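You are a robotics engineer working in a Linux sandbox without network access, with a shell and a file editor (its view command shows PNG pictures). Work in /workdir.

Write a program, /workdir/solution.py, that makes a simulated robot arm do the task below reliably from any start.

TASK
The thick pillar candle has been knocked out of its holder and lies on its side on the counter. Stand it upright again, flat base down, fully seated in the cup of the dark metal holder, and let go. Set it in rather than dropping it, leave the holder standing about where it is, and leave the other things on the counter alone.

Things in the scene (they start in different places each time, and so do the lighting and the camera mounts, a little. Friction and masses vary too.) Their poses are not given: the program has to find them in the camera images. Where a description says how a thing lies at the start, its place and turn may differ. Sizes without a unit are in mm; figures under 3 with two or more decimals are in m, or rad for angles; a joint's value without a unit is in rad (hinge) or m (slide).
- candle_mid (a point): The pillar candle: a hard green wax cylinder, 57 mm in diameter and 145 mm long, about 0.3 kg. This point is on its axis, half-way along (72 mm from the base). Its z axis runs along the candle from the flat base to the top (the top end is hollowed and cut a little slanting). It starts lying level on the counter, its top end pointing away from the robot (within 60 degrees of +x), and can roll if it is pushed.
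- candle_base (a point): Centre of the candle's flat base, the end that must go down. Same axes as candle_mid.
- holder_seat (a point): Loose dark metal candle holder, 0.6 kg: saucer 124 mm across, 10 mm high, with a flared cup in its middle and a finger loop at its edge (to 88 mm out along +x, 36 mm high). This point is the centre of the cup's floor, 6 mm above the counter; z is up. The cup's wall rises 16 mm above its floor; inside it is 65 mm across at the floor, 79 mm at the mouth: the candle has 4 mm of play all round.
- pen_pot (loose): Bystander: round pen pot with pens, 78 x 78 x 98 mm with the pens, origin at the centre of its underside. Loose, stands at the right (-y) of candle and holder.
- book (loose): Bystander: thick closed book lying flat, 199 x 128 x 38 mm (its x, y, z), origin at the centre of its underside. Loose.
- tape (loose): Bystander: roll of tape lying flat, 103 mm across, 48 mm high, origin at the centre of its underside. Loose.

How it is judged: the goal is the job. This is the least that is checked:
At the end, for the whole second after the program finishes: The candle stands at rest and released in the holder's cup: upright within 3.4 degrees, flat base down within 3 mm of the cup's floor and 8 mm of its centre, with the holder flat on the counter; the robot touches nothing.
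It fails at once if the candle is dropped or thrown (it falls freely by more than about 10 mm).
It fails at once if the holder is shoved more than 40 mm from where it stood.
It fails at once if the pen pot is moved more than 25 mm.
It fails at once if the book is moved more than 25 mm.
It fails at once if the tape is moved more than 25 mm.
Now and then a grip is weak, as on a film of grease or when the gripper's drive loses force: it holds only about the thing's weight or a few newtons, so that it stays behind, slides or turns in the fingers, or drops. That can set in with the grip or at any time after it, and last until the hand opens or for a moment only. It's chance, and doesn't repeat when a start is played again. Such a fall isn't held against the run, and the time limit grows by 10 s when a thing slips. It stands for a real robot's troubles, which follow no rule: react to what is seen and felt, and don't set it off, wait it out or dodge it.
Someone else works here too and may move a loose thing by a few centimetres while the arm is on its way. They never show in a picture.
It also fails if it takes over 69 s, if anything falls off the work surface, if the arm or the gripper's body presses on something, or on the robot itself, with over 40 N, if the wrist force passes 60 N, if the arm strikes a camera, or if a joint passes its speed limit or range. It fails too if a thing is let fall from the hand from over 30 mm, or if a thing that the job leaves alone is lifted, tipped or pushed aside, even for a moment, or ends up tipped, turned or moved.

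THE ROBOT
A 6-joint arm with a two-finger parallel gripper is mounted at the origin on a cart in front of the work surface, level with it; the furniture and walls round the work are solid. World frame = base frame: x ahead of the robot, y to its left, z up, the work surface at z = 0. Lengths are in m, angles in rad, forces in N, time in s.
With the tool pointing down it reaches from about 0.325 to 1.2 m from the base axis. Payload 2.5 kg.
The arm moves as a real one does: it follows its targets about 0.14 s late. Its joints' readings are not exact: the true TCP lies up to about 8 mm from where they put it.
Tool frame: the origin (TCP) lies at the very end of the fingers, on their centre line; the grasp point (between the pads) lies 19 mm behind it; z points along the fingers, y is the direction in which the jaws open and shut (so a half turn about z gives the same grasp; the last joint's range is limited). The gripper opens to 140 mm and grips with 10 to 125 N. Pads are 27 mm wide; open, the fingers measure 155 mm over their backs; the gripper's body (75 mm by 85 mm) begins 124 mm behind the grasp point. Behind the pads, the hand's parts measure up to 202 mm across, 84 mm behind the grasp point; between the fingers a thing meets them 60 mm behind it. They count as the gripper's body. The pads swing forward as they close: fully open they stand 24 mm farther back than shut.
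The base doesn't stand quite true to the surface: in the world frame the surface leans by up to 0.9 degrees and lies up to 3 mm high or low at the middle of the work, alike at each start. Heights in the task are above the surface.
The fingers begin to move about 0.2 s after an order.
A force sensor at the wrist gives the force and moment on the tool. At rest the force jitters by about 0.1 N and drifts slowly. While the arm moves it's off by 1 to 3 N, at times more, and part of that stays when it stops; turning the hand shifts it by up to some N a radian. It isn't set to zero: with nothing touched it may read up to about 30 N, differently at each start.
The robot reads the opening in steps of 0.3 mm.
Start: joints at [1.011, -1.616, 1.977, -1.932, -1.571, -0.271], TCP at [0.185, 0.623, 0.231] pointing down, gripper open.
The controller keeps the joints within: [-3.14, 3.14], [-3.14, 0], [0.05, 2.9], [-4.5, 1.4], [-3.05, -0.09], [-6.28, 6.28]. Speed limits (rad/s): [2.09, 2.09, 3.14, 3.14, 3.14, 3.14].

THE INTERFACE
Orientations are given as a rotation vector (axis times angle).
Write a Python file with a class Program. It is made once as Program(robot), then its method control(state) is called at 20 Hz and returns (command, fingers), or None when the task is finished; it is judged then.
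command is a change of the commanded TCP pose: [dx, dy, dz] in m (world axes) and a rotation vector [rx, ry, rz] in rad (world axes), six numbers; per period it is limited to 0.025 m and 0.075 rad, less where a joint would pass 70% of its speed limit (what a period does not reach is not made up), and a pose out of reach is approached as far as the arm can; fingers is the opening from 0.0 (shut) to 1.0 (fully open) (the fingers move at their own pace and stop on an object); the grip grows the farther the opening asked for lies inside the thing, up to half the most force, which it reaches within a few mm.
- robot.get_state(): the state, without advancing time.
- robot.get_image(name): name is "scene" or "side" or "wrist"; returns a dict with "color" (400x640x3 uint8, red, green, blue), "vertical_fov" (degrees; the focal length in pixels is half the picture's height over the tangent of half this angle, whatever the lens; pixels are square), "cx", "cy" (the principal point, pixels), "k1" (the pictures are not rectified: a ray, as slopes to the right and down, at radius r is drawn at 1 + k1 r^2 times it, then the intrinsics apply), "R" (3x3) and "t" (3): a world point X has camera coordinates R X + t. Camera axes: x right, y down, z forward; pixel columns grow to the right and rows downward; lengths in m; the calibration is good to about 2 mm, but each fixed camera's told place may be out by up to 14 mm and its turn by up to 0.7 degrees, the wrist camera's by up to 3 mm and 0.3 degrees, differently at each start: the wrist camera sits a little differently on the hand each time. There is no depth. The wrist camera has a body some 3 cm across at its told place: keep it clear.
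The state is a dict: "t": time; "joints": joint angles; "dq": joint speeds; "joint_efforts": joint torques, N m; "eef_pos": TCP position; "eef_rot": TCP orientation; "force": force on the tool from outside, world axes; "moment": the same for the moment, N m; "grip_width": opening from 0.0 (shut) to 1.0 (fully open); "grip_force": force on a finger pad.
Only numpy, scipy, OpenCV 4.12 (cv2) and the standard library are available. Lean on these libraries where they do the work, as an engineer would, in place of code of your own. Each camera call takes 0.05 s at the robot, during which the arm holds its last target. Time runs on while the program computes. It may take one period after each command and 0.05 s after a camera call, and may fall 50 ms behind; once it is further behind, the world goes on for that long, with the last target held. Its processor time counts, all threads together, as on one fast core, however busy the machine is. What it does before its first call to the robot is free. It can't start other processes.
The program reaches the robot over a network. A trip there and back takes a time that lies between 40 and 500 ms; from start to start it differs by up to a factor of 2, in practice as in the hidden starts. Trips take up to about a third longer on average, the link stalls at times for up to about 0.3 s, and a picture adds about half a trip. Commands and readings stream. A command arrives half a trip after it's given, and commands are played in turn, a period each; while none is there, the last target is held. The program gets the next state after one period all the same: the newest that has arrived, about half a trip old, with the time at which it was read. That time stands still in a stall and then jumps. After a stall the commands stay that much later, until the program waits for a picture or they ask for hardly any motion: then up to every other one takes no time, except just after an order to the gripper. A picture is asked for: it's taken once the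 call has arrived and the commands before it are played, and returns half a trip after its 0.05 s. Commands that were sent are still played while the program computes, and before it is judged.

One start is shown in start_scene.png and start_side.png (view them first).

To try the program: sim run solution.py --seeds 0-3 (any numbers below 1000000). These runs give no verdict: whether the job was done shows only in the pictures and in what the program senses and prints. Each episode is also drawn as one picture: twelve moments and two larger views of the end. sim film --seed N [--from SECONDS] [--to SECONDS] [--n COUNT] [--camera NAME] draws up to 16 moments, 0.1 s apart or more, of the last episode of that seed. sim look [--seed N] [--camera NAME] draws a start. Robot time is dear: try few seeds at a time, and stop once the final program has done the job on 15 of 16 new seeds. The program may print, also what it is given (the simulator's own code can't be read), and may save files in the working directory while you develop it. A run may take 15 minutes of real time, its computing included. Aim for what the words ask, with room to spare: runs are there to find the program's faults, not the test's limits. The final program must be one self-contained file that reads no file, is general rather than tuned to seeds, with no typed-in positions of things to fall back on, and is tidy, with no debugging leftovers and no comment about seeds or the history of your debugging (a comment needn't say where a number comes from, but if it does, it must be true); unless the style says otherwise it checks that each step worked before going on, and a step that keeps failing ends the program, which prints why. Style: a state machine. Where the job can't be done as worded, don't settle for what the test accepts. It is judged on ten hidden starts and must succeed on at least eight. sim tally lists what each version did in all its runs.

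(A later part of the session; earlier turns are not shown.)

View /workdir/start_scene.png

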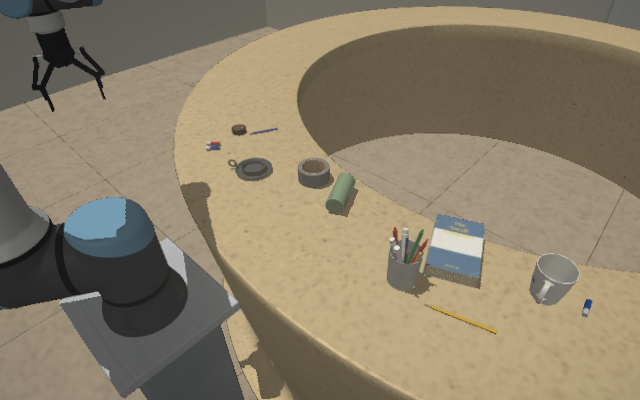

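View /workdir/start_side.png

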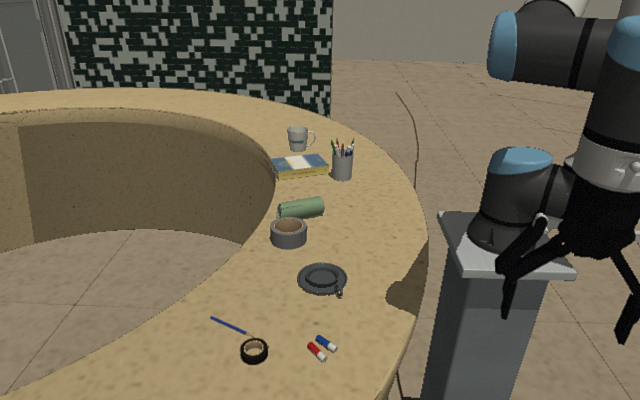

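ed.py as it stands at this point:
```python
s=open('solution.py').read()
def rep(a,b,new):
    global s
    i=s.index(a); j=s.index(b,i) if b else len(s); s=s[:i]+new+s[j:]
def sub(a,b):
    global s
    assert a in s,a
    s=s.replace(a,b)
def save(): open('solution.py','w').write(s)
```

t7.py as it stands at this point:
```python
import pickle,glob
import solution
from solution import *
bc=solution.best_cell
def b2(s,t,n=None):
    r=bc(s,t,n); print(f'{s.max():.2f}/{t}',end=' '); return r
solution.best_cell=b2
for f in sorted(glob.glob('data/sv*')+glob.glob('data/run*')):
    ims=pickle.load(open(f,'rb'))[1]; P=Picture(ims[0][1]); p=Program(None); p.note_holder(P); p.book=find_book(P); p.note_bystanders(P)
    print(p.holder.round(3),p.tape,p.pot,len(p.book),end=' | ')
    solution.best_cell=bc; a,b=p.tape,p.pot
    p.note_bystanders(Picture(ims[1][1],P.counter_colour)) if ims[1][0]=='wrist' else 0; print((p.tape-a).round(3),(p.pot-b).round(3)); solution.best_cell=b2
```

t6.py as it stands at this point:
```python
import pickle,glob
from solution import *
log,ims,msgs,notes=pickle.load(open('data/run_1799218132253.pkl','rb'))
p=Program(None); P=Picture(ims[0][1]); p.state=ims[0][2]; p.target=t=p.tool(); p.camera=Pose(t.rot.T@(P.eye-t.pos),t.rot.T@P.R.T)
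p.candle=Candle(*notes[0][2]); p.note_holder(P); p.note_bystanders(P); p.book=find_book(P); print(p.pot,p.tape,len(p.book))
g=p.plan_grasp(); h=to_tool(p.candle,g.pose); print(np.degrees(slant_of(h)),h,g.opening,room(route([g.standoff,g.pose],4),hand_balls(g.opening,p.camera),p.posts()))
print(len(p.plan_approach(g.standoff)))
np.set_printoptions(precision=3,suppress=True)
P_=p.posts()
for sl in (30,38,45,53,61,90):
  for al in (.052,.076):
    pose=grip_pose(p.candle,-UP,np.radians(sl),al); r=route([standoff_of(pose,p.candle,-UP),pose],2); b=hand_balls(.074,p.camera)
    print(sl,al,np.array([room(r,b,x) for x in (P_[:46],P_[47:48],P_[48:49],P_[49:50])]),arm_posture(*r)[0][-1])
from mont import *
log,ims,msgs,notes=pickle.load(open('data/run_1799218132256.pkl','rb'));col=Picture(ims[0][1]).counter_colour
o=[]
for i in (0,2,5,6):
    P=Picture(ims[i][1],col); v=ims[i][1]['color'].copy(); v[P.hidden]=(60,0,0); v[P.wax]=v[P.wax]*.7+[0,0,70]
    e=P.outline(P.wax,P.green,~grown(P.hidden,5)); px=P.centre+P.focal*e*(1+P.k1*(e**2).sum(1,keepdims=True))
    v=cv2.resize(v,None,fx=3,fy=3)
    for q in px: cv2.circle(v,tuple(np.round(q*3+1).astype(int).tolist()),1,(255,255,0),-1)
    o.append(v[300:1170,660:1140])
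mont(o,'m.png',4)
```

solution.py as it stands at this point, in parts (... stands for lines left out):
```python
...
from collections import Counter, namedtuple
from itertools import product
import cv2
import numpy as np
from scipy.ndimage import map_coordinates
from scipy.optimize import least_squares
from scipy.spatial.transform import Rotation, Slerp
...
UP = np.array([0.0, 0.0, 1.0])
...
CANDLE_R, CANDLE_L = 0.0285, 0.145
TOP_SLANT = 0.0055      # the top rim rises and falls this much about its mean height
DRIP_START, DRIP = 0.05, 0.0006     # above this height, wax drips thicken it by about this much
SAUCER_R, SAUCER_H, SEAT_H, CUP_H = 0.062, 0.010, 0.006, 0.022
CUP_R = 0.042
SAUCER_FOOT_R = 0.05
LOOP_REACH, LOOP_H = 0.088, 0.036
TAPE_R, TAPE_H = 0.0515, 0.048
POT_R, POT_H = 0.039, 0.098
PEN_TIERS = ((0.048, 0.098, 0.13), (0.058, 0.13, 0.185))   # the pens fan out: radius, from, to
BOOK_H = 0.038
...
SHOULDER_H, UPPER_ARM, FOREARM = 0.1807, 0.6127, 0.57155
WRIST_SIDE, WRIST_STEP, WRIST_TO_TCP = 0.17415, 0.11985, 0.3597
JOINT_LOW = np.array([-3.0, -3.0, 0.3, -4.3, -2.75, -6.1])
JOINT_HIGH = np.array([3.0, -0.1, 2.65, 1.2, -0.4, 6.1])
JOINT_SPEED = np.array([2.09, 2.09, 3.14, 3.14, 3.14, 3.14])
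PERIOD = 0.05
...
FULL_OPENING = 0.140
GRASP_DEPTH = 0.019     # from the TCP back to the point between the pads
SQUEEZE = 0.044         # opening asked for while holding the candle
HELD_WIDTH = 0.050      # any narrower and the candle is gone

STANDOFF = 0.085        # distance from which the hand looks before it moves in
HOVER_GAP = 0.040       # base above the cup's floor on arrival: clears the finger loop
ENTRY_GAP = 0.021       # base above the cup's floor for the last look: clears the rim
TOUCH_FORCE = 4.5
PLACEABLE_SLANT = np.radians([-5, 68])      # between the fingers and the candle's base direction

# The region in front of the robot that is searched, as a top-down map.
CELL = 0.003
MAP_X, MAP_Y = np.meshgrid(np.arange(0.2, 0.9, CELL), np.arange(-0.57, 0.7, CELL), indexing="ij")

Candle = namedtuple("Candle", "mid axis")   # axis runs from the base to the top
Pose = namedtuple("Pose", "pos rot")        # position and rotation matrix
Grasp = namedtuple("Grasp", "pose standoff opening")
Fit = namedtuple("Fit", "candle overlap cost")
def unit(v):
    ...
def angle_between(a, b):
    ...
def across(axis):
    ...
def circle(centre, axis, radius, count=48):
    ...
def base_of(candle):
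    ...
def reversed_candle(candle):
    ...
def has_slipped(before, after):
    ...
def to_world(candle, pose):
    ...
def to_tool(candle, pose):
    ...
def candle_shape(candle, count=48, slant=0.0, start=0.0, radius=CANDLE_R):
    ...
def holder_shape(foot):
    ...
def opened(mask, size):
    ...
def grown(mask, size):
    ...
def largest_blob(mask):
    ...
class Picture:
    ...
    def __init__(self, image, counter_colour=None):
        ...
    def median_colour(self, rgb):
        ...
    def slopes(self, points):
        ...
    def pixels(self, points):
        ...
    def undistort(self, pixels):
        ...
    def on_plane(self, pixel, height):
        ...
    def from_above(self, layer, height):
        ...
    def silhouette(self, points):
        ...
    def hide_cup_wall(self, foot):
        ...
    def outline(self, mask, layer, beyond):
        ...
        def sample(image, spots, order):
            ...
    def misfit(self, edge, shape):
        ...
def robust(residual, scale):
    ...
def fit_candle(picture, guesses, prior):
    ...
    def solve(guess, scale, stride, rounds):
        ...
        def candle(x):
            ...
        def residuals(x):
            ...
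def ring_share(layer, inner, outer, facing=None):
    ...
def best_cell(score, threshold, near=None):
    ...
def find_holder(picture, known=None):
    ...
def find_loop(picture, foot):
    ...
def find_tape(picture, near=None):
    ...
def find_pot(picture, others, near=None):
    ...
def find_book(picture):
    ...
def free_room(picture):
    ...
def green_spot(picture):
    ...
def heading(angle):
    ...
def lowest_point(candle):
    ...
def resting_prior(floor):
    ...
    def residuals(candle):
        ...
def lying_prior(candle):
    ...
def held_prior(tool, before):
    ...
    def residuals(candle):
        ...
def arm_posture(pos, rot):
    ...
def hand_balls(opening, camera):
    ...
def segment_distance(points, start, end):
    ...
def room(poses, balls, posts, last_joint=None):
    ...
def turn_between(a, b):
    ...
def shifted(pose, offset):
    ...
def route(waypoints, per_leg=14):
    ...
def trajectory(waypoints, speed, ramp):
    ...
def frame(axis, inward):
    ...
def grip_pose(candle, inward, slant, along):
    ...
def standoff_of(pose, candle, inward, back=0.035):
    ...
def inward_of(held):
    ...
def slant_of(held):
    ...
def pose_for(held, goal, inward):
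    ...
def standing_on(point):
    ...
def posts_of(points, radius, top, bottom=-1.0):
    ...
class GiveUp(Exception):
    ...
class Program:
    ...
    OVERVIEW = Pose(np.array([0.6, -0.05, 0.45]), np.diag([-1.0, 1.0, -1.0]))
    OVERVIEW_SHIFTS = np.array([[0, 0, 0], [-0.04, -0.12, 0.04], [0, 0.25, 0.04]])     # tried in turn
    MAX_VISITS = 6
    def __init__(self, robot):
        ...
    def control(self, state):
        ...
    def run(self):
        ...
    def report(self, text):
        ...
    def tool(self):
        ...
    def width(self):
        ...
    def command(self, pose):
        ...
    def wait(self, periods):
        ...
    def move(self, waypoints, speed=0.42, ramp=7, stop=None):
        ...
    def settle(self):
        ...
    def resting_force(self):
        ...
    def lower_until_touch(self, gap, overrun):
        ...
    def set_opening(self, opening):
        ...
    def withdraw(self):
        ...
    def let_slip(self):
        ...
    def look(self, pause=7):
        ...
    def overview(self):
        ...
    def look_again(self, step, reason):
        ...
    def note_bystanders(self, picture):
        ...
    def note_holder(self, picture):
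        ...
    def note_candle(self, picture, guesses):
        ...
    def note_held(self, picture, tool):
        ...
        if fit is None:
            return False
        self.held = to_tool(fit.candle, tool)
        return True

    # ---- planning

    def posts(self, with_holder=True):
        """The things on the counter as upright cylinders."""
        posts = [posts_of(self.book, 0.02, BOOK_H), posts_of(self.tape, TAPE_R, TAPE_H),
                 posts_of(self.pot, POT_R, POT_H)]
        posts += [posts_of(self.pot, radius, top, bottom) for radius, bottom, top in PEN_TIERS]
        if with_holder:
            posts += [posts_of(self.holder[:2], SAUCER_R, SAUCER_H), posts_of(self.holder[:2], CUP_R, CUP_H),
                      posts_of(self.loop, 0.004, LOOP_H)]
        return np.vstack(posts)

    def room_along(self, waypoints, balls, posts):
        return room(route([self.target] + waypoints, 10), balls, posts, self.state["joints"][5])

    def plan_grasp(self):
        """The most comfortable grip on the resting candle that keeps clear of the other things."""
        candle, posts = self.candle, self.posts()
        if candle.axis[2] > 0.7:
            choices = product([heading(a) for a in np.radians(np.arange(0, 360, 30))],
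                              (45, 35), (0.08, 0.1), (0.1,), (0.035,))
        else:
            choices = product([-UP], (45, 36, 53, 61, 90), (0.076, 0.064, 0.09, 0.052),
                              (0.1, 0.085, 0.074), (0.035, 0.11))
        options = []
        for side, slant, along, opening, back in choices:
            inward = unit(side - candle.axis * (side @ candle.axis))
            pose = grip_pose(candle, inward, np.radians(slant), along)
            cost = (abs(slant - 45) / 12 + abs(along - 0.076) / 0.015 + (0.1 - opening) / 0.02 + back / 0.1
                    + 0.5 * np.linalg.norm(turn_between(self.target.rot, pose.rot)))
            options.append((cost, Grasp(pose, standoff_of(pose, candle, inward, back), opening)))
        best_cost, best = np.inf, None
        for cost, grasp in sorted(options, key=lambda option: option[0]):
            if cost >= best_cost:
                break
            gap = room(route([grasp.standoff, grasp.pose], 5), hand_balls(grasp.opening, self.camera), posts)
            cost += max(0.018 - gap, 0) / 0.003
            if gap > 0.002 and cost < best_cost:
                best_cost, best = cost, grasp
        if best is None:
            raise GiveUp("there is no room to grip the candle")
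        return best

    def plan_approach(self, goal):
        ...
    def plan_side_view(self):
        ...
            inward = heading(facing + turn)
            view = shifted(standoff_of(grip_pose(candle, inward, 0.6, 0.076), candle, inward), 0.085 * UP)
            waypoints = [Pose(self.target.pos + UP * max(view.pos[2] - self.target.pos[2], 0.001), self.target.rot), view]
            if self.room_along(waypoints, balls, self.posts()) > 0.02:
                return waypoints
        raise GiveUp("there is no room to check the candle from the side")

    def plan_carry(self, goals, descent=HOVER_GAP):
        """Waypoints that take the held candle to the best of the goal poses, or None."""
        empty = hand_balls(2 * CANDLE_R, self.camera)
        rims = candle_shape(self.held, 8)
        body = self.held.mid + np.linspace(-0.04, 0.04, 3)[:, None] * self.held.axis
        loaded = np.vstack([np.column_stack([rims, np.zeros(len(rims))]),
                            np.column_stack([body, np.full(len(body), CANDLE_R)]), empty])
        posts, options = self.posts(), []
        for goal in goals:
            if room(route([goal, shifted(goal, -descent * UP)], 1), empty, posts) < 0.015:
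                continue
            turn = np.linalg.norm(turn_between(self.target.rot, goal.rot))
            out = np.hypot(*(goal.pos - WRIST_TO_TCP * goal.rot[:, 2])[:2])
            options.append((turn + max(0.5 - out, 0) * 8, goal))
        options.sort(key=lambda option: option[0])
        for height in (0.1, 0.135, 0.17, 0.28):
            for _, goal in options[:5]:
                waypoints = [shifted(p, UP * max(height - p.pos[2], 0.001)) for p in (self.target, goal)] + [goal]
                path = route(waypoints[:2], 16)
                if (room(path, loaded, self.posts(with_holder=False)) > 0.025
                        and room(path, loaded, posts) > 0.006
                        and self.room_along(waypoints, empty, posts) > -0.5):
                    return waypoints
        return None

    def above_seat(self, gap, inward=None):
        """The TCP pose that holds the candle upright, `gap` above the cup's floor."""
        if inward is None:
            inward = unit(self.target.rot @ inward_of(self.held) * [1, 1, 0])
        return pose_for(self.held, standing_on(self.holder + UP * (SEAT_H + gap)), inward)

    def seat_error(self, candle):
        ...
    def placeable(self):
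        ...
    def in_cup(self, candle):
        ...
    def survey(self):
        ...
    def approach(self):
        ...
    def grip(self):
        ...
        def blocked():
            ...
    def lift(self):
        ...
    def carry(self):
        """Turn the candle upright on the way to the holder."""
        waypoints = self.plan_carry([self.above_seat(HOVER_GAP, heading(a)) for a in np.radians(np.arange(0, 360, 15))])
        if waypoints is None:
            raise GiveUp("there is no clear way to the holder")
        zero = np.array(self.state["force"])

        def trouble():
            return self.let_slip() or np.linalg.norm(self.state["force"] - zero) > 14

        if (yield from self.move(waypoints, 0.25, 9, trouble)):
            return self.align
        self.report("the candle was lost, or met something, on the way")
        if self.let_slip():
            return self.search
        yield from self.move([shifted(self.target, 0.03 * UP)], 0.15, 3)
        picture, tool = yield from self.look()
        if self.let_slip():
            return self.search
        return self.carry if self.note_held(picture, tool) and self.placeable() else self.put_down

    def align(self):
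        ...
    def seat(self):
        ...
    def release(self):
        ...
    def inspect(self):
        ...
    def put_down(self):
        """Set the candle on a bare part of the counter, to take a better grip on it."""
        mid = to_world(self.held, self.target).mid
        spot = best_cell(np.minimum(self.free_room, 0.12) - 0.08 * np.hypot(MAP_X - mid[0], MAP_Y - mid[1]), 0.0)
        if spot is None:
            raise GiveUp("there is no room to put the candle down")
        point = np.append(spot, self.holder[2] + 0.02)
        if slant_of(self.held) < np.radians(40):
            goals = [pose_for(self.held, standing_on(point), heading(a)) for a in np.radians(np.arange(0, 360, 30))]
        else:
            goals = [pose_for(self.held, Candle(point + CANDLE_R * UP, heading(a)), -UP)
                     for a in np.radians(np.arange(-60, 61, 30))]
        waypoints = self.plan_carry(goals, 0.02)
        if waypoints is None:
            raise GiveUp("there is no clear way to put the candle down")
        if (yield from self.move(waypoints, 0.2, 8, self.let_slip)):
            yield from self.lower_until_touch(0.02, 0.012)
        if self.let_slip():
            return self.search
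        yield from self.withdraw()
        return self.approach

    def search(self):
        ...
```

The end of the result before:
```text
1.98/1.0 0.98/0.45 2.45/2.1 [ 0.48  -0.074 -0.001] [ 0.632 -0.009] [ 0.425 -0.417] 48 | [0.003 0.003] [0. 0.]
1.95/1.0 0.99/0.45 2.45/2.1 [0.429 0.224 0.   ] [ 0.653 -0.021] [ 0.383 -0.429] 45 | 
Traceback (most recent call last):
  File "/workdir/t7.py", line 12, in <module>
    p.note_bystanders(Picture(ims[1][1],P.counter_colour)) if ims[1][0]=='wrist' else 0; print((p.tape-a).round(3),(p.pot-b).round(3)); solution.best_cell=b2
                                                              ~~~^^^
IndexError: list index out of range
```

```bash
cd /workdir; export OMP_NUM_THREADS=1; sed -i "s/if ims\[1\]\[0\]=='wrist'/if len(ims)>1 and ims[1][0]=='wrist'/" t7.py; python3 t7.py; python3 mkdev.py 0;  sim run dev.py --seeds 9,100,101,102,103,104 | grep -v -E "\] (survey|approach|grip|lift|carry|align|seat|release|inspect)$"
```

```text
1.98/1.0 0.98/0.45 2.45/2.1 [ 0.48  -0.074 -0.001] [ 0.632 -0.009] [ 0.425 -0.417] 48 | [0.003 0.003] [0. 0.]
1.95/1.0 0.99/0.45 2.45/2.1 [0.429 0.224 0.   ] [ 0.653 -0.021] [ 0.383 -0.429] 45 | [0. 0.] [0. 0.]
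1.98/1.0 0.99/0.45 2.34/2.1 [ 0.503  0.133 -0.003] [0.647 0.117] [ 0.419 -0.39 ] 51 | [0. 0.] [0. 0.]
1.98/1.0 0.94/0.45 2.45/2.1 [ 0.403 -0.208  0.001] [ 0.695 -0.009] [ 0.407 -0.408] 46 | [0. 0.] [0. 0.]
1.98/1.0 0.99/0.45 2.34/2.1 [ 0.503  0.133 -0.003] [0.647 0.117] [ 0.419 -0.39 ] 51 | [0. 0.] [0. 0.]
1.95/1.0 0.99/0.45 2.45/2.1 [0.429 0.224 0.   ] [ 0.653 -0.021] [ 0.383 -0.429] 45 | [-0.003 -0.003] [0. 0.]
1.97/1.0 0.92/0.45 2.41/2.1 [ 0.505 -0.305 -0.006] [0.722 0.024] [ 0.473 -0.447] 49 | [0. 0.] [0. 0.]
1.95/1.0 0.90/0.45 2.37/2.1 [0.43  0.223 0.002] [ 0.653 -0.021] [ 0.383 -0.432] 33 | [0. 0.] [0. 0.]
1.82/1.0 0.93/0.45 2.46/2.1 [ 0.399  0.254 -0.001] [ 0.68  -0.042] [ 0.44  -0.414] 23 | [0. 0.] [0. 0.]
1.94/1.0 0.93/0.45 2.49/2.1 [ 0.405 -0.208  0.004] [ 0.698 -0.009] [ 0.407 -0.411] 29 | [0. 0.] [0. 0.]
1.97/1.0 0.91/0.45 2.26/2.1 [ 0.571  0.083 -0.005] [ 0.662 -0.033] [ 0.491 -0.453] 27 | [0. 0.] [0. 0.]
seed 9: ran (24.13 s, 0.86 s of it while the program computed)
  peaks (forces smoothed over 0.04 s; joint_speed as a share of its limit): {'wrist_N': 23.21, 'joint_speed': 0.54}; upsets: ['candle was moved 22 mm at 4.3 s']
  printed:
    data/run_1799218835065003.pkl
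    [ 18.4 s] support felt 0.7 mm above the height expected
    [ 22.7 s] the candle stands 1.4 mm off the cup's centre, tilted 0.9 degrees
    [ 22.7 s] done: the candle stands in the holder
seed 100: ran (22.49 s, 0.78 s of it while the program computed)
  peaks (forces smoothed over 0.04 s; joint_speed as a share of its limit): {'wrist_N': 11.47, 'joint_speed': 0.54}
  printed:
    data/run_1799218835042361.pkl
    [ 16.6 s] support felt 1.5 mm above the height expected
    [ 21.0 s] the candle stands 1.1 mm off the cup's centre, tilted 1.2 degrees
    [ 21.0 s] done: the candle stands in the holder
seed 101: ran (23.55 s, 0.63 s of it while the program computed)
  peaks (forces smoothed over 0.04 s; joint_speed as a share of its limit): {'wrist_N': 19.66, 'joint_speed': 0.55}
  printed:
    data/run_1799218835603476.pkl
    [ 17.5 s] support felt -0.1 mm above the height expected
    [ 22.1 s] the candle stands 2.1 mm off the cup's centre, tilted 1.3 degrees
    [ 22.1 s] done: the candle stands in the holder
seed 102: ran (23.18 s, 0.98 s of it while the program computed)
  peaks (forces smoothed over 0.04 s; joint_speed as a share of its limit): {'wrist_N': 11.27, 'joint_speed': 0.54}; upsets: ['candle was moved 26 mm at 4.2 s']
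  printed:
    data/run_1799218834874361.pkl
    [ 17.3 s] support felt 0.4 mm above the height expected
    [ 21.7 s] the candle stands 1.1 mm off the cup's centre, tilted 1.1 degrees
    [ 21.7 s] done: the candle stands in the holder
seed 103: ran (25.45 s, 0.85 s of it while the program computed)
  peaks (forces smoothed over 0.04 s; joint_speed as a share of its limit): {'wrist_N': 18.9, 'joint_speed': 0.54}; upsets: ['candle was moved 18 mm at 4.3 s']
  printed:
    data/run_1799218916738716.pkl
    [ 19.8 s] support felt -0.8 mm above the height expected
    [ 24.0 s] the candle stands 3.6 mm off the cup's centre, tilted 0.9 degrees
    [ 24.0 s] done: the candle stands in the holder
seed 104: ran (23.15 s, 0.71 s of it while the program computed)
  peaks (forces smoothed over 0.04 s; joint_speed as a share of its limit): {'wrist_N': 13.22, 'joint_speed': 0.54}
  printed:
    data/run_1799218920269558.pkl
    [ 17.0 s] support felt 0.2 mm above the height expected
    [ 21.7 s] the candle stands 0.7 mm off the cup's centre, tilted 0.9 degrees
    [ 21.7 s] done: the candle stands in the holder
seed 9 drawn, picture: /workdir/pics/film_19_9.png
seed 100 drawn, picture: /workdir/pics/film_19_100.png
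seed 101 drawn, picture: /workdir/pics/film_19_101.png
seed 102 drawn, picture: /workdir/pics/film_19_102.png
seed 103 drawn, picture: /workdir/pics/film_19_103.png
seed 104 drawn, picture: /workdir/pics/film_19_104.png
6 run
```

```bash
cd /workdir; cat > forces.py <<'E'
import pickle,glob,sys,numpy as np
for f in sorted(glob.glob('data/run*'))[-int(sys.argv[1]):]:
    log,ims,msgs,notes=pickle.load(open(f,'rb')); T=np.array([l[0]['t'] for l in log]);F=np.array([l[0]['force'] for l in log]);G=np.array([l[0]['grip_force'] for l in log])
    ms=[m for m in msgs if ' ' not in m[1]]+[(T[-1],'')]; out=[]
    for (a,n),(b,_) in zip(ms,ms[1:]):
        k=(T>=a)&(T<=b)
        if n=='grip':
            k0=k&(G==0); out.append(f"reach {np.linalg.norm(F[k0]-F[k][0],axis=1).max():.0f} close {(F[k][-1]-F[k][0]).round(0)}")
        if n in('carry','seat','release'): out.append(f"{n} {np.linalg.norm(F[k]-F[k][0],axis=1).max():.0f}")
    print(f[-10:],out)
E
python3 forces.py 10
cat > inj.py <<'E'
Dev=Program
class Program(Dev):
    t0=None; over=False
    def report(s,t):
        super().report(t)
        if t==WHEN and s.t0 is None: s.t0=s.state['t']+DELAY; s.w0=s.width()
    def control(s,st):
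        c=super().control(st)
        if c and s.t0 and not s.over and st['t']>s.t0:
            s.n=getattr(s,'n',0)+1
            if s.n==1: print('INJECT',st['t'])
            if s.n>DUR or s.opening>0.06: s.over=True
            else: return c[0],(s.w0+EXTRA)/0.14
        return c
E
mk(){ (cat inj.py; echo "WHEN='$2';DELAY=$3;DUR=$4;EXTRA=$5") > i.py; python3 mkdev.py 1 i.py; cp dev.py $1.py; }
mk fa lift 0 999 0.003; mk fb carry 1.3 2 0.003; mk fc carry 1.0 12 0.006
sim run fa.py --seeds 100; sim run fb.py --seeds 101; sim run fc.py --seeds 104
```

```text
587051.pkl ['reach 2 close [1. 1. 7.]', 'carry 4', 'seat 11', 'release 10']
619190.pkl []
646543.pkl ['reach 2 close [-0. -1.  6.]', 'carry 4', 'seat 8', 'release 9']
069967.pkl ['reach 2 close [-1. -1.  5.]', 'carry 3', 'seat 10', 'release 8']
874361.pkl ['reach 2 close [-1. -1.  9.]', 'carry 3', 'seat 9', 'release 9']
042361.pkl ['reach 2 close [-1. -1.  9.]', 'carry 3', 'seat 8', 'release 6']
065003.pkl ['reach 2 close [0. 1. 5.]', 'carry 4', 'seat 13', 'release 16']
603476.pkl ['reach 2 close [-0.  1.  5.]', 'carry 4', 'seat 10', 'release 15']
738716.pkl ['reach 2 close [-0.  1.  7.]', 'carry 3', 'seat 9', 'release 15']
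269558.pkl ['reach 1 close [-1. -1.  8.]', 'carry 4', 'seat 10', 'release 9']
seed 100: ran (31.11 s, 0.82 s of it while the program computed)
  peaks (forces smoothed over 0.04 s; joint_speed as a share of its limit): {'wrist_N': 11.58, 'joint_speed': 0.54}
  printed:
    data/run_1799219067163523.pkl
    [  0.0 s] survey
       candle True ([497.5, 78.2, 26.9], [0.267, -0.964, 0.0], inf)
       holder [ 515.8 -258.1   -2.5]
    [  3.0 s] approach
       candle True ([494.7, 80.1, 23.7], [0.272, -0.962, 0.001], 26.7)
    [  5.2 s] grip
       candle True ([494.4, 78.8, 26.7], [0.267, -0.964, 0.001], 26.7)
    [  7.8 s] lift
    INJECT 7.925
       held True [38.  -1.  48.6] 44.1 -0.006 world base [474.4 148.3  25.5]
    [  8.9 s] the candle slipped as it was lifted
    [ 12.7 s] approach
       candle True ([493.0, 79.6, 24.2], [0.268, -0.963, 0.001], 26.7)
    [ 13.7 s] grip
       candle True ([492.6, 78.6, 26.7], [0.263, -0.965, 0.001], 26.7)
    [ 16.3 s] lift
       held True [52.3 -0.5 35.1] 44.7 -0.004 world base [473.2 148.6  45.6]
    [ 17.4 s] carry
    [ 19.6 s] align
       holder [ 515.3 -257.     4.7]
       held True [52.6 -0.2 34.5] 44.4 -0.011 world base [ 515.8 -257.1   43.2]
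       holder [ 515.3 -257.1    4.6]
       held True [52.7 -0.1 32.3] 44.6 -0.01 world base [ 515.2 -255.2   32.7]
    [ 21.4 s] seat
    [ 25.2 s] support felt 1.1 mm above the height expected
    [ 25.2 s] release
    [ 26.8 s] inspect
       holder [ 515.8 -257.7    4.6]
       candle True ([514.4, -256.1, 82.1], [-0.014, -0.002, 1.0], inf)
       holder [ 510.8 -255.1    2.8]
       candle True ([511.5, -254.5, 80.6], [-0.003, -0.011, 1.0], inf)
    [ 29.6 s] the candle stands 1.2 mm off the cup's centre, tilted 1.1 degrees
    [ 29.6 s] done: the candle stands in the holder
seed 100 drawn, picture: /workdir/pics/film_20_100.png
1 run
seed 101: ran (25.93 s, 0.81 s of it while the program computed)
  peaks (forces smoothed over 0.04 s; joint_speed as a share of its limit): {'wrist_N': 16.92, 'joint_speed': 0.54}
  printed:
    data/run_1799219197044358.pkl
    [  0.0 s] survey
       candle True ([537.2, -8.1, 27.1], [0.813, 0.583, 0.0], inf)
       holder [449.5 137.6  -1.9]
    [  3.1 s] approach
       candle True ([535.3, -6.8, 25.2], [0.81, 0.587, 0.002], 81.3)
    [  5.1 s] grip
       candle True ([536.8, -6.3, 27.9], [0.809, 0.588, 0.001], 81.3)
    [  7.8 s] lift
       held True [52.1 -0.6 34.8] 44.6 0.004 world base [477.8 -49.1  46.6]
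    [  8.9 s] carry
    INJECT 10.1833
    [ 11.1 s] align
       holder [439.4 219.6   4.2]
       held True [59.1 -4.7 58.6] 45.6 0.031 world base [450.2 149.7  22.1]
    [ 11.8 s] the candle has slipped in the fingers
       holder [440.4 218.9   4.7]
       held True [58.9 -5.3 63.8] 45.6 0.039 world base [438.6 223.4  46.5]
       holder [440.4 218.8   4.7]
       held True [58.9 -5.2 61.3] 45.6 0.04 world base [440.6 217.2  33.4]
    [ 15.3 s] seat
    [ 20.2 s] support felt -0.1 mm above the height expected
    [ 20.2 s] release
    [ 21.8 s] inspect
       holder [439.2 218.9   4.4]
       candle True ([440.0, 221.5, 82.0], [0.013, 0.004, 1.0], inf)
       holder [437.1 218.1   4.1]
       candle True ([434.9, 218.6, 81.0], [0.001, 0.009, 1.0], inf)
    [ 24.4 s] the candle stands 1.6 mm off the cup's centre, tilted 0.8 degrees
    [ 24.4 s] done: the candle stands in the holder
seed 101 drawn, picture: /workdir/pics/film_21_101.png
1 run
seed 104: ran (16.18 s, 0.61 s of it while the program computed)
  peaks (forces smoothed over 0.04 s; joint_speed as a share of its limit): {'wrist_N': 9.87, 'joint_speed': 0.54}
  printed:
    data/run_1799219311434229.pkl
    [  0.0 s] survey
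       candle True ([528.5, 45.6, 27.9], [0.578, -0.816, 0.0], inf)
       holder [ 5.160e+02 -1.762e+02  1.000e-01]
    [  3.1 s] approach
       candle True ([525.8, 47.5, 24.6], [0.582, -0.813, 0.001], 57.8)
    [  5.2 s] grip
       candle True ([525.8, 45.6, 27.6], [0.58, -0.815, 0.001], 57.8)
    [  7.9 s] lift
       held True [52.4 -1.  33.9] 44.9 -0.002 world base [483.7 104.7  47. ]
    [  8.9 s] carry
    INJECT 9.95
    [ 10.9 s] align
    [ 11.6 s] search
       holder [ 5.161e+02 -1.762e+02  1.000e-01]
       candle True ([682.8, -25.6, 27.7], [0.465, -0.885, -0.0], 15.0)
    [ 14.5 s] approach
    [ 14.5 s] giving up: there is no room to grip the candle
seed 104 drawn, picture: /workdir/pics/film_22_104.png
1 run
```

View /workdir/pics/film_22_104.png

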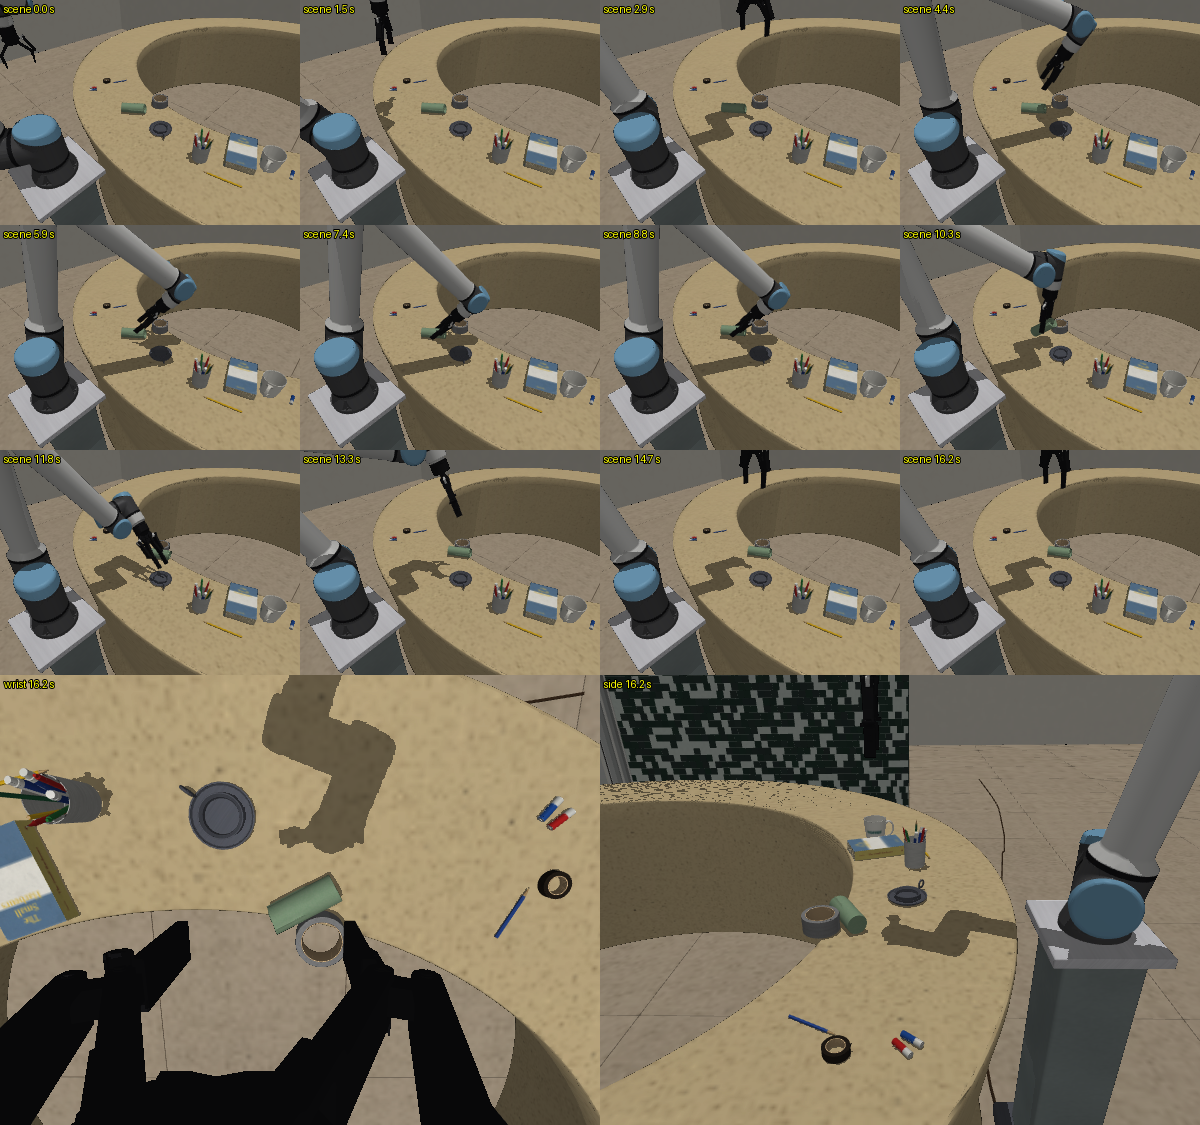

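```bash
cd /workdir; export OMP_NUM_THREADS=1; python3 - <<'E'
from ed import *
rep("    def plan_carry","    def above_seat",'''    def carry_route(self, goal, start_height, end_height, early_turn):
        """Travel low with the candle as it is held, then turn it over the spot where it goes.

        A candle is stood up about its base, so that if it slides, it slides towards that spot.
        """
        def at_height(pose, height):
            return shifted(pose, UP * (height - lowest_point(to_world(self.held, pose))))

        upright = to_world(self.held, goal).axis[2] > 0.7
        pivot = base_of(self.held) if upright else self.held.mid
        spot = goal.pos + goal.rot @ pivot
        turn = turn_between(self.target.rot, goal.rot)
        rots = [Rotation.from_rotvec(share * turn).as_matrix() @ self.target.rot
                for share in np.linspace(early_turn, 0.9, 4)]
        return ([at_height(self.target, start_height)]
                + [at_height(Pose(spot - rot @ pivot, rot), end_height) for rot in rots]
                + [at_height(goal, end_height), goal])

    def plan_carry(self, goals, descent):
        """Waypoints that take the held candle to the best of the goal poses."""
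        empty = hand_balls(2 * CANDLE_R, self.camera)
        rims = candle_shape(self.held, 8)
        body = self.held.mid + np.linspace(-0.04, 0.04, 3)[:, None] * self.held.axis
        loaded = np.vstack([np.column_stack([rims, np.zeros(len(rims))]),
                            np.column_stack([body, np.full(len(body), CANDLE_R)]), empty])
        bystanders, holder = self.bystander_posts(), self.holder_posts()
        needed = np.clip(room(route([self.target] * 2, 1), loaded, bystanders) - 0.003, 0.006, 0.022)

        ends = []
        for goal in goals:
            gap = room(route([goal, shifted(goal, -descent * UP)], 1), empty, self.posts())
            wrist_reach = np.hypot(*(goal.pos - WRIST_TO_TCP * goal.rot[:, 2])[:2])
            if gap > 0.012:
                ends.append((np.linalg.norm(turn_between(self.target.rot, goal.rot))
                             + 8 * max(0.5 - wrist_reach, 0) + 40 * max(0.035 - gap, 0), goal))
        ends.sort(key=lambda end: end[0])
        options = [(cost + 20 * sum(heights) + 3 * early_turn, goal, heights, early_turn)
                   for (cost, goal), heights, early_turn in product(ends[:12:2], CARRY_HEIGHTS, (0.1, 0.45, 0.85))]
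        for _, goal, heights, early_turn in sorted(options, key=lambda option: option[0]):
            waypoints = self.carry_route(goal, *heights, early_turn)
            legs = route(waypoints[:2], 20), route(waypoints[1:-1], 3)
            if (all(room(leg, loaded, bystanders) > needed and room(leg, loaded, holder) > 0.012 for leg in legs)
                    and self.room_along(waypoints, empty, holder) > -0.5):
                return waypoints
        raise GiveUp("there is no clear way to carry the candle")

''')
rep("    def posts(self","    def room_along",'''    def bystander_posts(self):
        return np.vstack([posts_of(self.book, 0.02, BOOK_H), posts_of(self.tape, TAPE_R, TAPE_H),
                          posts_of(self.pot, POT_R, POT_H)]
                         + [posts_of(self.pot, radius, top, bottom) for radius, bottom, top in PEN_TIERS])

    def holder_posts(self):
        return np.vstack([posts_of(self.holder[:2], SAUCER_R, SAUCER_H), posts_of(self.holder[:2], CUP_R, CUP_H),
                          posts_of(self.loop, 0.004, LOOP_H)])

    def posts(self):
        return np.vstack([self.bystander_posts(), self.holder_posts()])

''')
sub("TOUCH_FORCE = 4.5\n","TOUCH_FORCE = 4.5       # N\n# Heights of the candle's lowest point at the start and the end of a carry, lowest first.\nCARRY_HEIGHTS = ((0.025, 0.053), (0.053, 0.053), (0.075, 0.053), (0.075, 0.075), (0.13, 0.075), (0.21, 0.21))\n")
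rep("        waypoints = self.plan_carry([self.above","        zero =",'''        goals = [self.above_seat(HOVER_GAP, heading(a)) for a in np.radians(np.arange(0, 360, 15))]
        waypoints = self.plan_carry(goals, HOVER_GAP)
''')
sub("self.move(waypoints, 0.25, 9, trouble)","self.move(waypoints, 0.16, 9, trouble)")
sub("> 14\n","> 11\n")
sub('''        waypoints = self.plan_carry(goals, 0.02)
        if waypoints is None:
            raise GiveUp("there is no clear way to put the candle down")
        if (yield from self.move(waypoints, 0.2, 8, self.let_slip)):''','''        if (yield from self.move(self.plan_carry(goals, 0.015), 0.16, 8, self.let_slip)):''')
sub("self.holder[2] + 0.02)","0.015)"); sub("lower_until_touch(0.02, 0.012)","lower_until_touch(0.015, 0.012)")
sub("< np.radians(40):","< np.radians(30):")
sub("np.arange(-60, 61, 30)","np.arange(-60, 61, 15)")
sub("(0.076, 0.064, 0.09, 0.052),\n                              (0.1, 0.085, 0.074),","(0.076, 0.064, 0.09, 0.052, 0.105, 0.12, 0.035, 0.022),\n                              (0.1, 0.085, 0.074, 0.068),")
sub("Turn the candle upright on the way to the holder.","Take the candle to the holder and turn it upright over the cup.")
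save()
E
cat > synth.py <<'E'
import pickle,glob,time,sys
from solution import *
log,ims,msgs,notes=pickle.load(open('data/run_1799218132253.pkl','rb')); P=Picture(ims[0][1]); book0=find_book(P)
rng=np.random.default_rng(1); C=Counter(); T=[];D=[]
def segd(c,p):
    s=np.clip((p-c.mid[:2])@c.axis[:2],-.0725,.0725); return np.linalg.norm(p-c.mid[:2]-s*c.axis[:2])-CANDLE_R
full=len(sys.argv)>1
n=0
while n<150:
    p=Program(None); p.state=dict(ims[0][2]); p.target=t=p.tool(); p.camera=Pose(t.rot.T@(P.eye-t.pos),t.rot.T@P.R.T)
    p.pot=rng.uniform([.37,-.47],[.5,-.37]); p.tape=rng.uniform([.6,-.06],[.73,.14]); p.book=book0+[.03,0]
    p.holder=np.r_[rng.uniform([.38,-.32],[.6,.3]),0]; p.loop=p.holder[:2]+np.outer([.073,.08,.086],heading(rng.uniform(0,7))[:2])
    c=p.candle=Candle(np.r_[rng.uniform([.39,-.32],[.64,.3]),CANDLE_R],heading(rng.uniform(-3.14,3.14) if full else rng.uniform(-1.35,1.35)))
    m=0 if full else .025
    if min(segd(c,p.pot)-POT_R-(0 if full else .02),segd(c,p.tape)-TAPE_R,segd(c,p.holder[:2])-(.062 if full else .075),min(segd(c,b) for b in p.book)-.01)<m or np.linalg.norm(p.holder[:2]-p.pot)<.135 or np.linalg.norm(p.holder[:2]-p.tape)<.14 or np.linalg.norm(p.book-p.holder[:2],axis=1).min()<.1: continue
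    n+=1
    def go(w,v=.4):
        tr=trajectory([p.target]+w,v,7); q=arm_posture(*route([p.target]+w))[0]; j=q[-1].copy(); j[5]+=p.state['joints'][5]-q[0,5]; p.state['joints']=j; p.target=w[-1]; return len(tr)*.05
    t0=time.process_time()
    try:
        g=p.plan_grasp(); go(p.plan_approach(g.standoff)); go([g.pose]); p.held=to_tool(c,g.pose); go([shifted(g.pose,.02*UP)]); p.opening=.1
        C['slant',round(np.degrees(slant_of(p.held)))]+=1
        if not p.placeable():
            C['putdown']+=1; w=p.plan_carry([pose_for(p.held,Candle(np.r_[c.mid[:2],.045],heading(a)),-UP) for a in np.radians(np.arange(-60,61,15))],.015); continue
        w=p.plan_carry([p.above_seat(HOVER_GAP,heading(a)) for a in np.radians(np.arange(0,360,15))],HOVER_GAP)
        C['h',round(lowest_point(to_world(p.held,w[0])),3),round(lowest_point(to_world(p.held,w[1])),3)]+=1
        C['early',round(np.linalg.norm(turn_between(w[0].rot,w[1].rot))/np.linalg.norm(turn_between(w[0].rot,w[-1].rot)),2)]+=1
        D.append(go(w,.16)); go([p.above_seat(0)]); cc=to_world(p.held,p.target); so=standoff_of(p.target,cc,p.target.rot@inward_of(p.held))
        r=p.room_along([so],hand_balls(.1,p.camera),p.posts())
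        if r<.01: C['withdraw tight',round(r,3)]+=1
        go([so]); p.plan_side_view()
    except GiveUp as e: C[str(e)]+=1; print(e,c.mid.round(2),c.axis.round(2),p.holder.round(2),p.pot.round(2),p.tape.round(2))
    T.append(time.process_time()-t0)
for k in sorted(C,key=str): print(k,C[k])
print(np.mean(T),np.max(T),np.mean(D),np.max(D))
E
python3 synth.py; python3 synth.py 1
```

```text
there is no room to check the candle from the side [0.55 0.18 0.03] [0.31 0.95 0.  ] [ 0.56 -0.15  0.  ] [ 0.41 -0.47] [0.68 0.08]
there is no room to check the candle from the side [0.62 0.19 0.03] [0.51 0.86 0.  ] [ 0.51 -0.3   0.  ] [ 0.39 -0.42] [0.72 0.02]
there is no clear way to carry the candle [ 0.63 -0.2   0.03] [0.25 0.97 0.  ] [ 0.49 -0.13  0.  ] [ 0.42 -0.37] [0.68 0.08]
there is no room to check the candle from the side [0.41 0.08 0.03] [ 0.94 -0.35  0.  ] [ 0.43 -0.22  0.  ] [ 0.4  -0.47] [0.7  0.13]
there is no room to check the candle from the side [0.46 0.06 0.03] [0.62 0.79 0.  ] [ 0.55 -0.22  0.  ] [ 0.48 -0.43] [ 0.6  -0.02]
there is no room to check the candle from the side [0.6  0.19 0.03] [0.39 0.92 0.  ] [ 0.41 -0.24  0.  ] [ 0.4  -0.41] [0.67 0.07]
there is no room to check the candle from the side [0.45 0.12 0.03] [ 1.   -0.02  0.  ] [ 0.48 -0.03  0.  ] [ 0.44 -0.37] [0.69 0.05]
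there is no room to check the candle from the side [0.5  0.27 0.03] [0.88 0.48 0.  ] [ 0.55 -0.24  0.  ] [ 0.4  -0.41] [0.67 0.01]
there is no room to check the candle from the side [0.56 0.17 0.03] [0.99 0.11 0.  ] [ 0.59 -0.23  0.  ] [ 0.43 -0.41] [ 0.67 -0.06]
there is no room to check the candle from the side [ 0.4  -0.    0.03] [0.94 0.33 0.  ] [ 0.57 -0.28  0.  ] [ 0.38 -0.4 ] [ 0.62 -0.01]
there is no room to check the candle from the side [0.4  0.25 0.03] [0.58 0.82 0.  ] [ 0.51 -0.09  0.  ] [ 0.39 -0.39] [ 0.72 -0.01]
there is no room to check the candle from the side [0.51 0.29 0.03] [0.44 0.9  0.  ] [ 0.47 -0.13  0.  ] [ 0.43 -0.4 ] [0.66 0.11]
there is no room to check the candle from the side [0.43 0.14 0.03] [0.73 0.68 0.  ] [ 0.45 -0.17  0.  ] [ 0.48 -0.41] [0.6  0.07]
there is no room to check the candle from the side [0.46 0.09 0.03] [0.84 0.54 0.  ] [ 0.51 -0.26  0.  ] [ 0.38 -0.46] [ 0.61 -0.03]
there is no room to check the candle from the side [0.54 0.18 0.03] [0.83 0.55 0.  ] [ 0.49 -0.19  0.  ] [ 0.45 -0.41] [0.67 0.09]
there is no room to check the candle from the side [0.62 0.28 0.03] [0.86 0.51 0.  ] [ 0.41 -0.12  0.  ] [ 0.42 -0.38] [0.72 0.12]
there is no room to check the candle from the side [0.39 0.21 0.03] [0.89 0.45 0.  ] [ 0.52 -0.2   0.  ] [ 0.47 -0.4 ] [0.72 0.03]
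('early', np.float64(0.1)) 135
('early', np.float64(0.45)) 9
('early', np.float64(0.85)) 4
('h', np.float64(0.025), np.float64(0.053)) 105
('h', np.float64(0.053), np.float64(0.053)) 17
('h', np.float64(0.075), np.float64(0.053)) 21
('h', np.float64(0.075), np.float64(0.075)) 5
('slant', 45) 127
('slant', 53) 19
('slant', 61) 3
('slant', 90) 1
('withdraw tight', np.float64(-0.002)) 2
('withdraw tight', np.float64(-0.008)) 1
('withdraw tight', np.float64(0.001)) 1
('withdraw tight', np.float64(0.003)) 1
('withdraw tight', np.float64(0.006)) 1
('withdraw tight', np.float64(0.007)) 1
('withdraw tight', np.float64(0.008)) 2
('withdraw tight', np.float64(0.01)) 1
putdown 1
there is no clear way to carry the candle 1
there is no room to check the candle from the side 16
0.31603177457046994 2.0894595089999997 3.7270270270270274 5.95
there is no clear way to carry the candle [0.62 0.19 0.03] [-0.75  0.66  0.  ] [ 0.51 -0.3   0.  ] [ 0.39 -0.42] [0.72 0.02]
there is no clear way to carry the candle [ 0.55 -0.08  0.03] [0.16 0.99 0.  ] [ 0.44 -0.06  0.  ] [ 0.46 -0.45] [ 0.65 -0.06]
there is no clear way to carry the candle [0.46 0.06 0.03] [-0.52  0.86  0.  ] [ 0.55 -0.22  0.  ] [ 0.48 -0.43] [ 0.6  -0.02]
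there is no clear way to the candle [ 0.46 -0.11  0.03] [-1.    0.04  0.  ] [0.41 0.21 0.  ] [ 0.4  -0.39] [0.69 0.11]
there is no clear way to the candle [0.41 0.22 0.03] [-0.68  0.74  0.  ] [ 0.45 -0.08  0.  ] [ 0.47 -0.44] [0.7  0.01]
there is no clear way to the candle [ 0.62 -0.23  0.03] [-0.99  0.17  0.  ] [ 0.4  -0.22  0.  ] [ 0.47 -0.43] [0.66 0.12]
there is no room to check the candle from the side [ 0.59 -0.08  0.03] [-0.63  0.78  0.  ] [ 0.38 -0.12  0.  ] [ 0.4  -0.38] [ 0.72 -0.06]
there is no room to check the candle from the side [0.6  0.19 0.03] [-0.91  0.4   0.  ] [ 0.41 -0.24  0.  ] [ 0.4  -0.41] [0.67 0.07]
there is no room to check the candle from the side [0.52 0.25 0.03] [-0.2   0.98  0.  ] [ 0.42 -0.12  0.  ] [ 0.37 -0.41] [0.63 0.13]
there is no room to check the candle from the side [ 0.55 -0.09  0.03] [0.99 0.11 0.  ] [ 0.4  -0.14  0.  ] [ 0.43 -0.39] [0.66 0.06]
there is no room to check the candle from the side [0.45 0.12 0.03] [ 1.   -0.06  0.  ] [ 0.48 -0.03  0.  ] [ 0.44 -0.37] [0.69 0.05]
there is no clear way to the candle [ 0.62 -0.15  0.03] [-0.99  0.12  0.  ] [0.48 0.16 0.  ] [ 0.47 -0.37] [0.72 0.1 ]
there is no clear way to the candle [0.6  0.06 0.03] [-0.99  0.15  0.  ] [ 0.57 -0.23  0.  ] [ 0.42 -0.4 ] [0.67 0.13]
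there is no room to check the candle from the side [0.56 0.17 0.03] [0.97 0.26 0.  ] [ 0.59 -0.23  0.  ] [ 0.43 -0.41] [ 0.67 -0.06]
there is no clear way to carry the candle [0.48 0.14 0.03] [0.13 0.99 0.  ] [ 0.42 -0.26  0.  ] [ 0.42 -0.4 ] [ 0.7  -0.06]
there is no room to check the candle from the side [0.4  0.27 0.03] [-0.02  1.    0.  ] [ 0.52 -0.08  0.  ] [ 0.48 -0.4 ] [0.68 0.14]
there is no room to check the candle from the side [0.41 0.07 0.03] [0.69 0.72 0.  ] [ 0.5 -0.2  0. ] [ 0.48 -0.38] [0.63 0.14]
there is no clear way to carry the candle [0.54 0.04 0.03] [-0.45  0.89  0.  ] [ 0.55 -0.31  0.  ] [ 0.42 -0.45] [0.68 0.05]
there is no room to check the candle from the side [ 0.4  -0.    0.03] [0.71 0.7  0.  ] [ 0.57 -0.28  0.  ] [ 0.38 -0.4 ] [ 0.62 -0.01]
there is no room to grip the candle [ 0.46 -0.31  0.03] [-0.81  0.59  0.  ] [0.43 0.15 0.  ] [ 0.39 -0.39] [0.63 0.04]
there is no clear way to the candle [ 0.48 -0.24  0.03] [-0.68  0.74  0.  ] [0.47 0.19 0.  ] [ 0.44 -0.41] [0.71 0.13]
there is no clear way to the candle [0.47 0.14 0.03] [-0.55  0.84  0.  ] [ 0.59 -0.23  0.  ] [ 0.38 -0.45] [0.61 0.03]
there is no room to check the candle from the side [0.43 0.14 0.03] [0.54 0.84 0.  ] [ 0.45 -0.25  0.  ] [ 0.41 -0.44] [0.63 0.14]
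there is no room to check the candle from the side [0.62 0.29 0.03] [-0.01  1.    0.  ] [ 0.43 -0.01  0.  ] [ 0.38 -0.4 ] [ 0.68 -0.03]
there is no clear way to the candle [ 0.56 -0.08  0.03] [-0.02  1.    0.  ] [0.45 0.03 0.  ] [ 0.41 -0.42] [0.63 0.13]
there is no clear way to carry the candle [0.6  0.13 0.03] [-0.98  0.21  0.  ] [0.5  0.27 0.  ] [ 0.44 -0.39] [0.72 0.01]
there is no room to check the candle from the side [0.4  0.25 0.03] [-0.61  0.79  0.  ] [ 0.51 -0.09  0.  ] [ 0.39 -0.39] [ 0.72 -0.01]
there is no clear way to the candle [ 0.43 -0.22  0.03] [-0.96  0.29  0.  ] [0.48 0.16 0.  ] [ 0.41 -0.47] [ 0.61 -0.03]
there is no clear way to the candle [ 0.44 -0.06  0.03] [-1.    0.07  0.  ] [0.53 0.26 0.  ] [ 0.49 -0.46] [0.64 0.11]
there is no clear way to the candle [0.62 0.02 0.03] [-1.    0.04  0.  ] [ 0.5  -0.22  0.  ] [ 0.46 -0.39] [0.61 0.13]
there is no room to grip the candle [ 0.46 -0.31  0.03] [ 0.92 -0.38  0.  ] [ 0.59 -0.08  0.  ] [ 0.47 -0.39] [0.7  0.07]
there is no clear way to the candle [ 0.49 -0.27  0.03] [-0.62  0.79  0.  ] [0.48 0.15 0.  ] [ 0.42 -0.43] [0.64 0.12]
('early', np.float64(0.1)) 77
('early', np.float64(0.45)) 22
('early', np.float64(0.85)) 5
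('h', np.float64(0.025), np.float64(0.053)) 77
('h', np.float64(0.053), np.float64(0.053)) 9
('h', np.float64(0.075), np.float64(0.053)) 12
('h', np.float64(0.075), np.float64(0.075)) 5
('h', np.float64(0.21), np.float64(0.21)) 1
('slant', 45) 83
('slant', 53) 19
('slant', 61) 10
('slant', 90) 24
('withdraw tight', np.float64(-0.008)) 1
('withdraw tight', np.float64(-0.013)) 1
('withdraw tight', np.float64(0.003)) 1
('withdraw tight', np.float64(0.005)) 1
('withdraw tight', np.float64(0.01)) 1
putdown 27
there is no clear way to carry the candle 6
there is no clear way to the candle 12
there is no room to check the candle from the side 12
there is no room to grip the candle 2
0.4035961343145159 1.9343989719999968 3.4677884615384613 5.65
```

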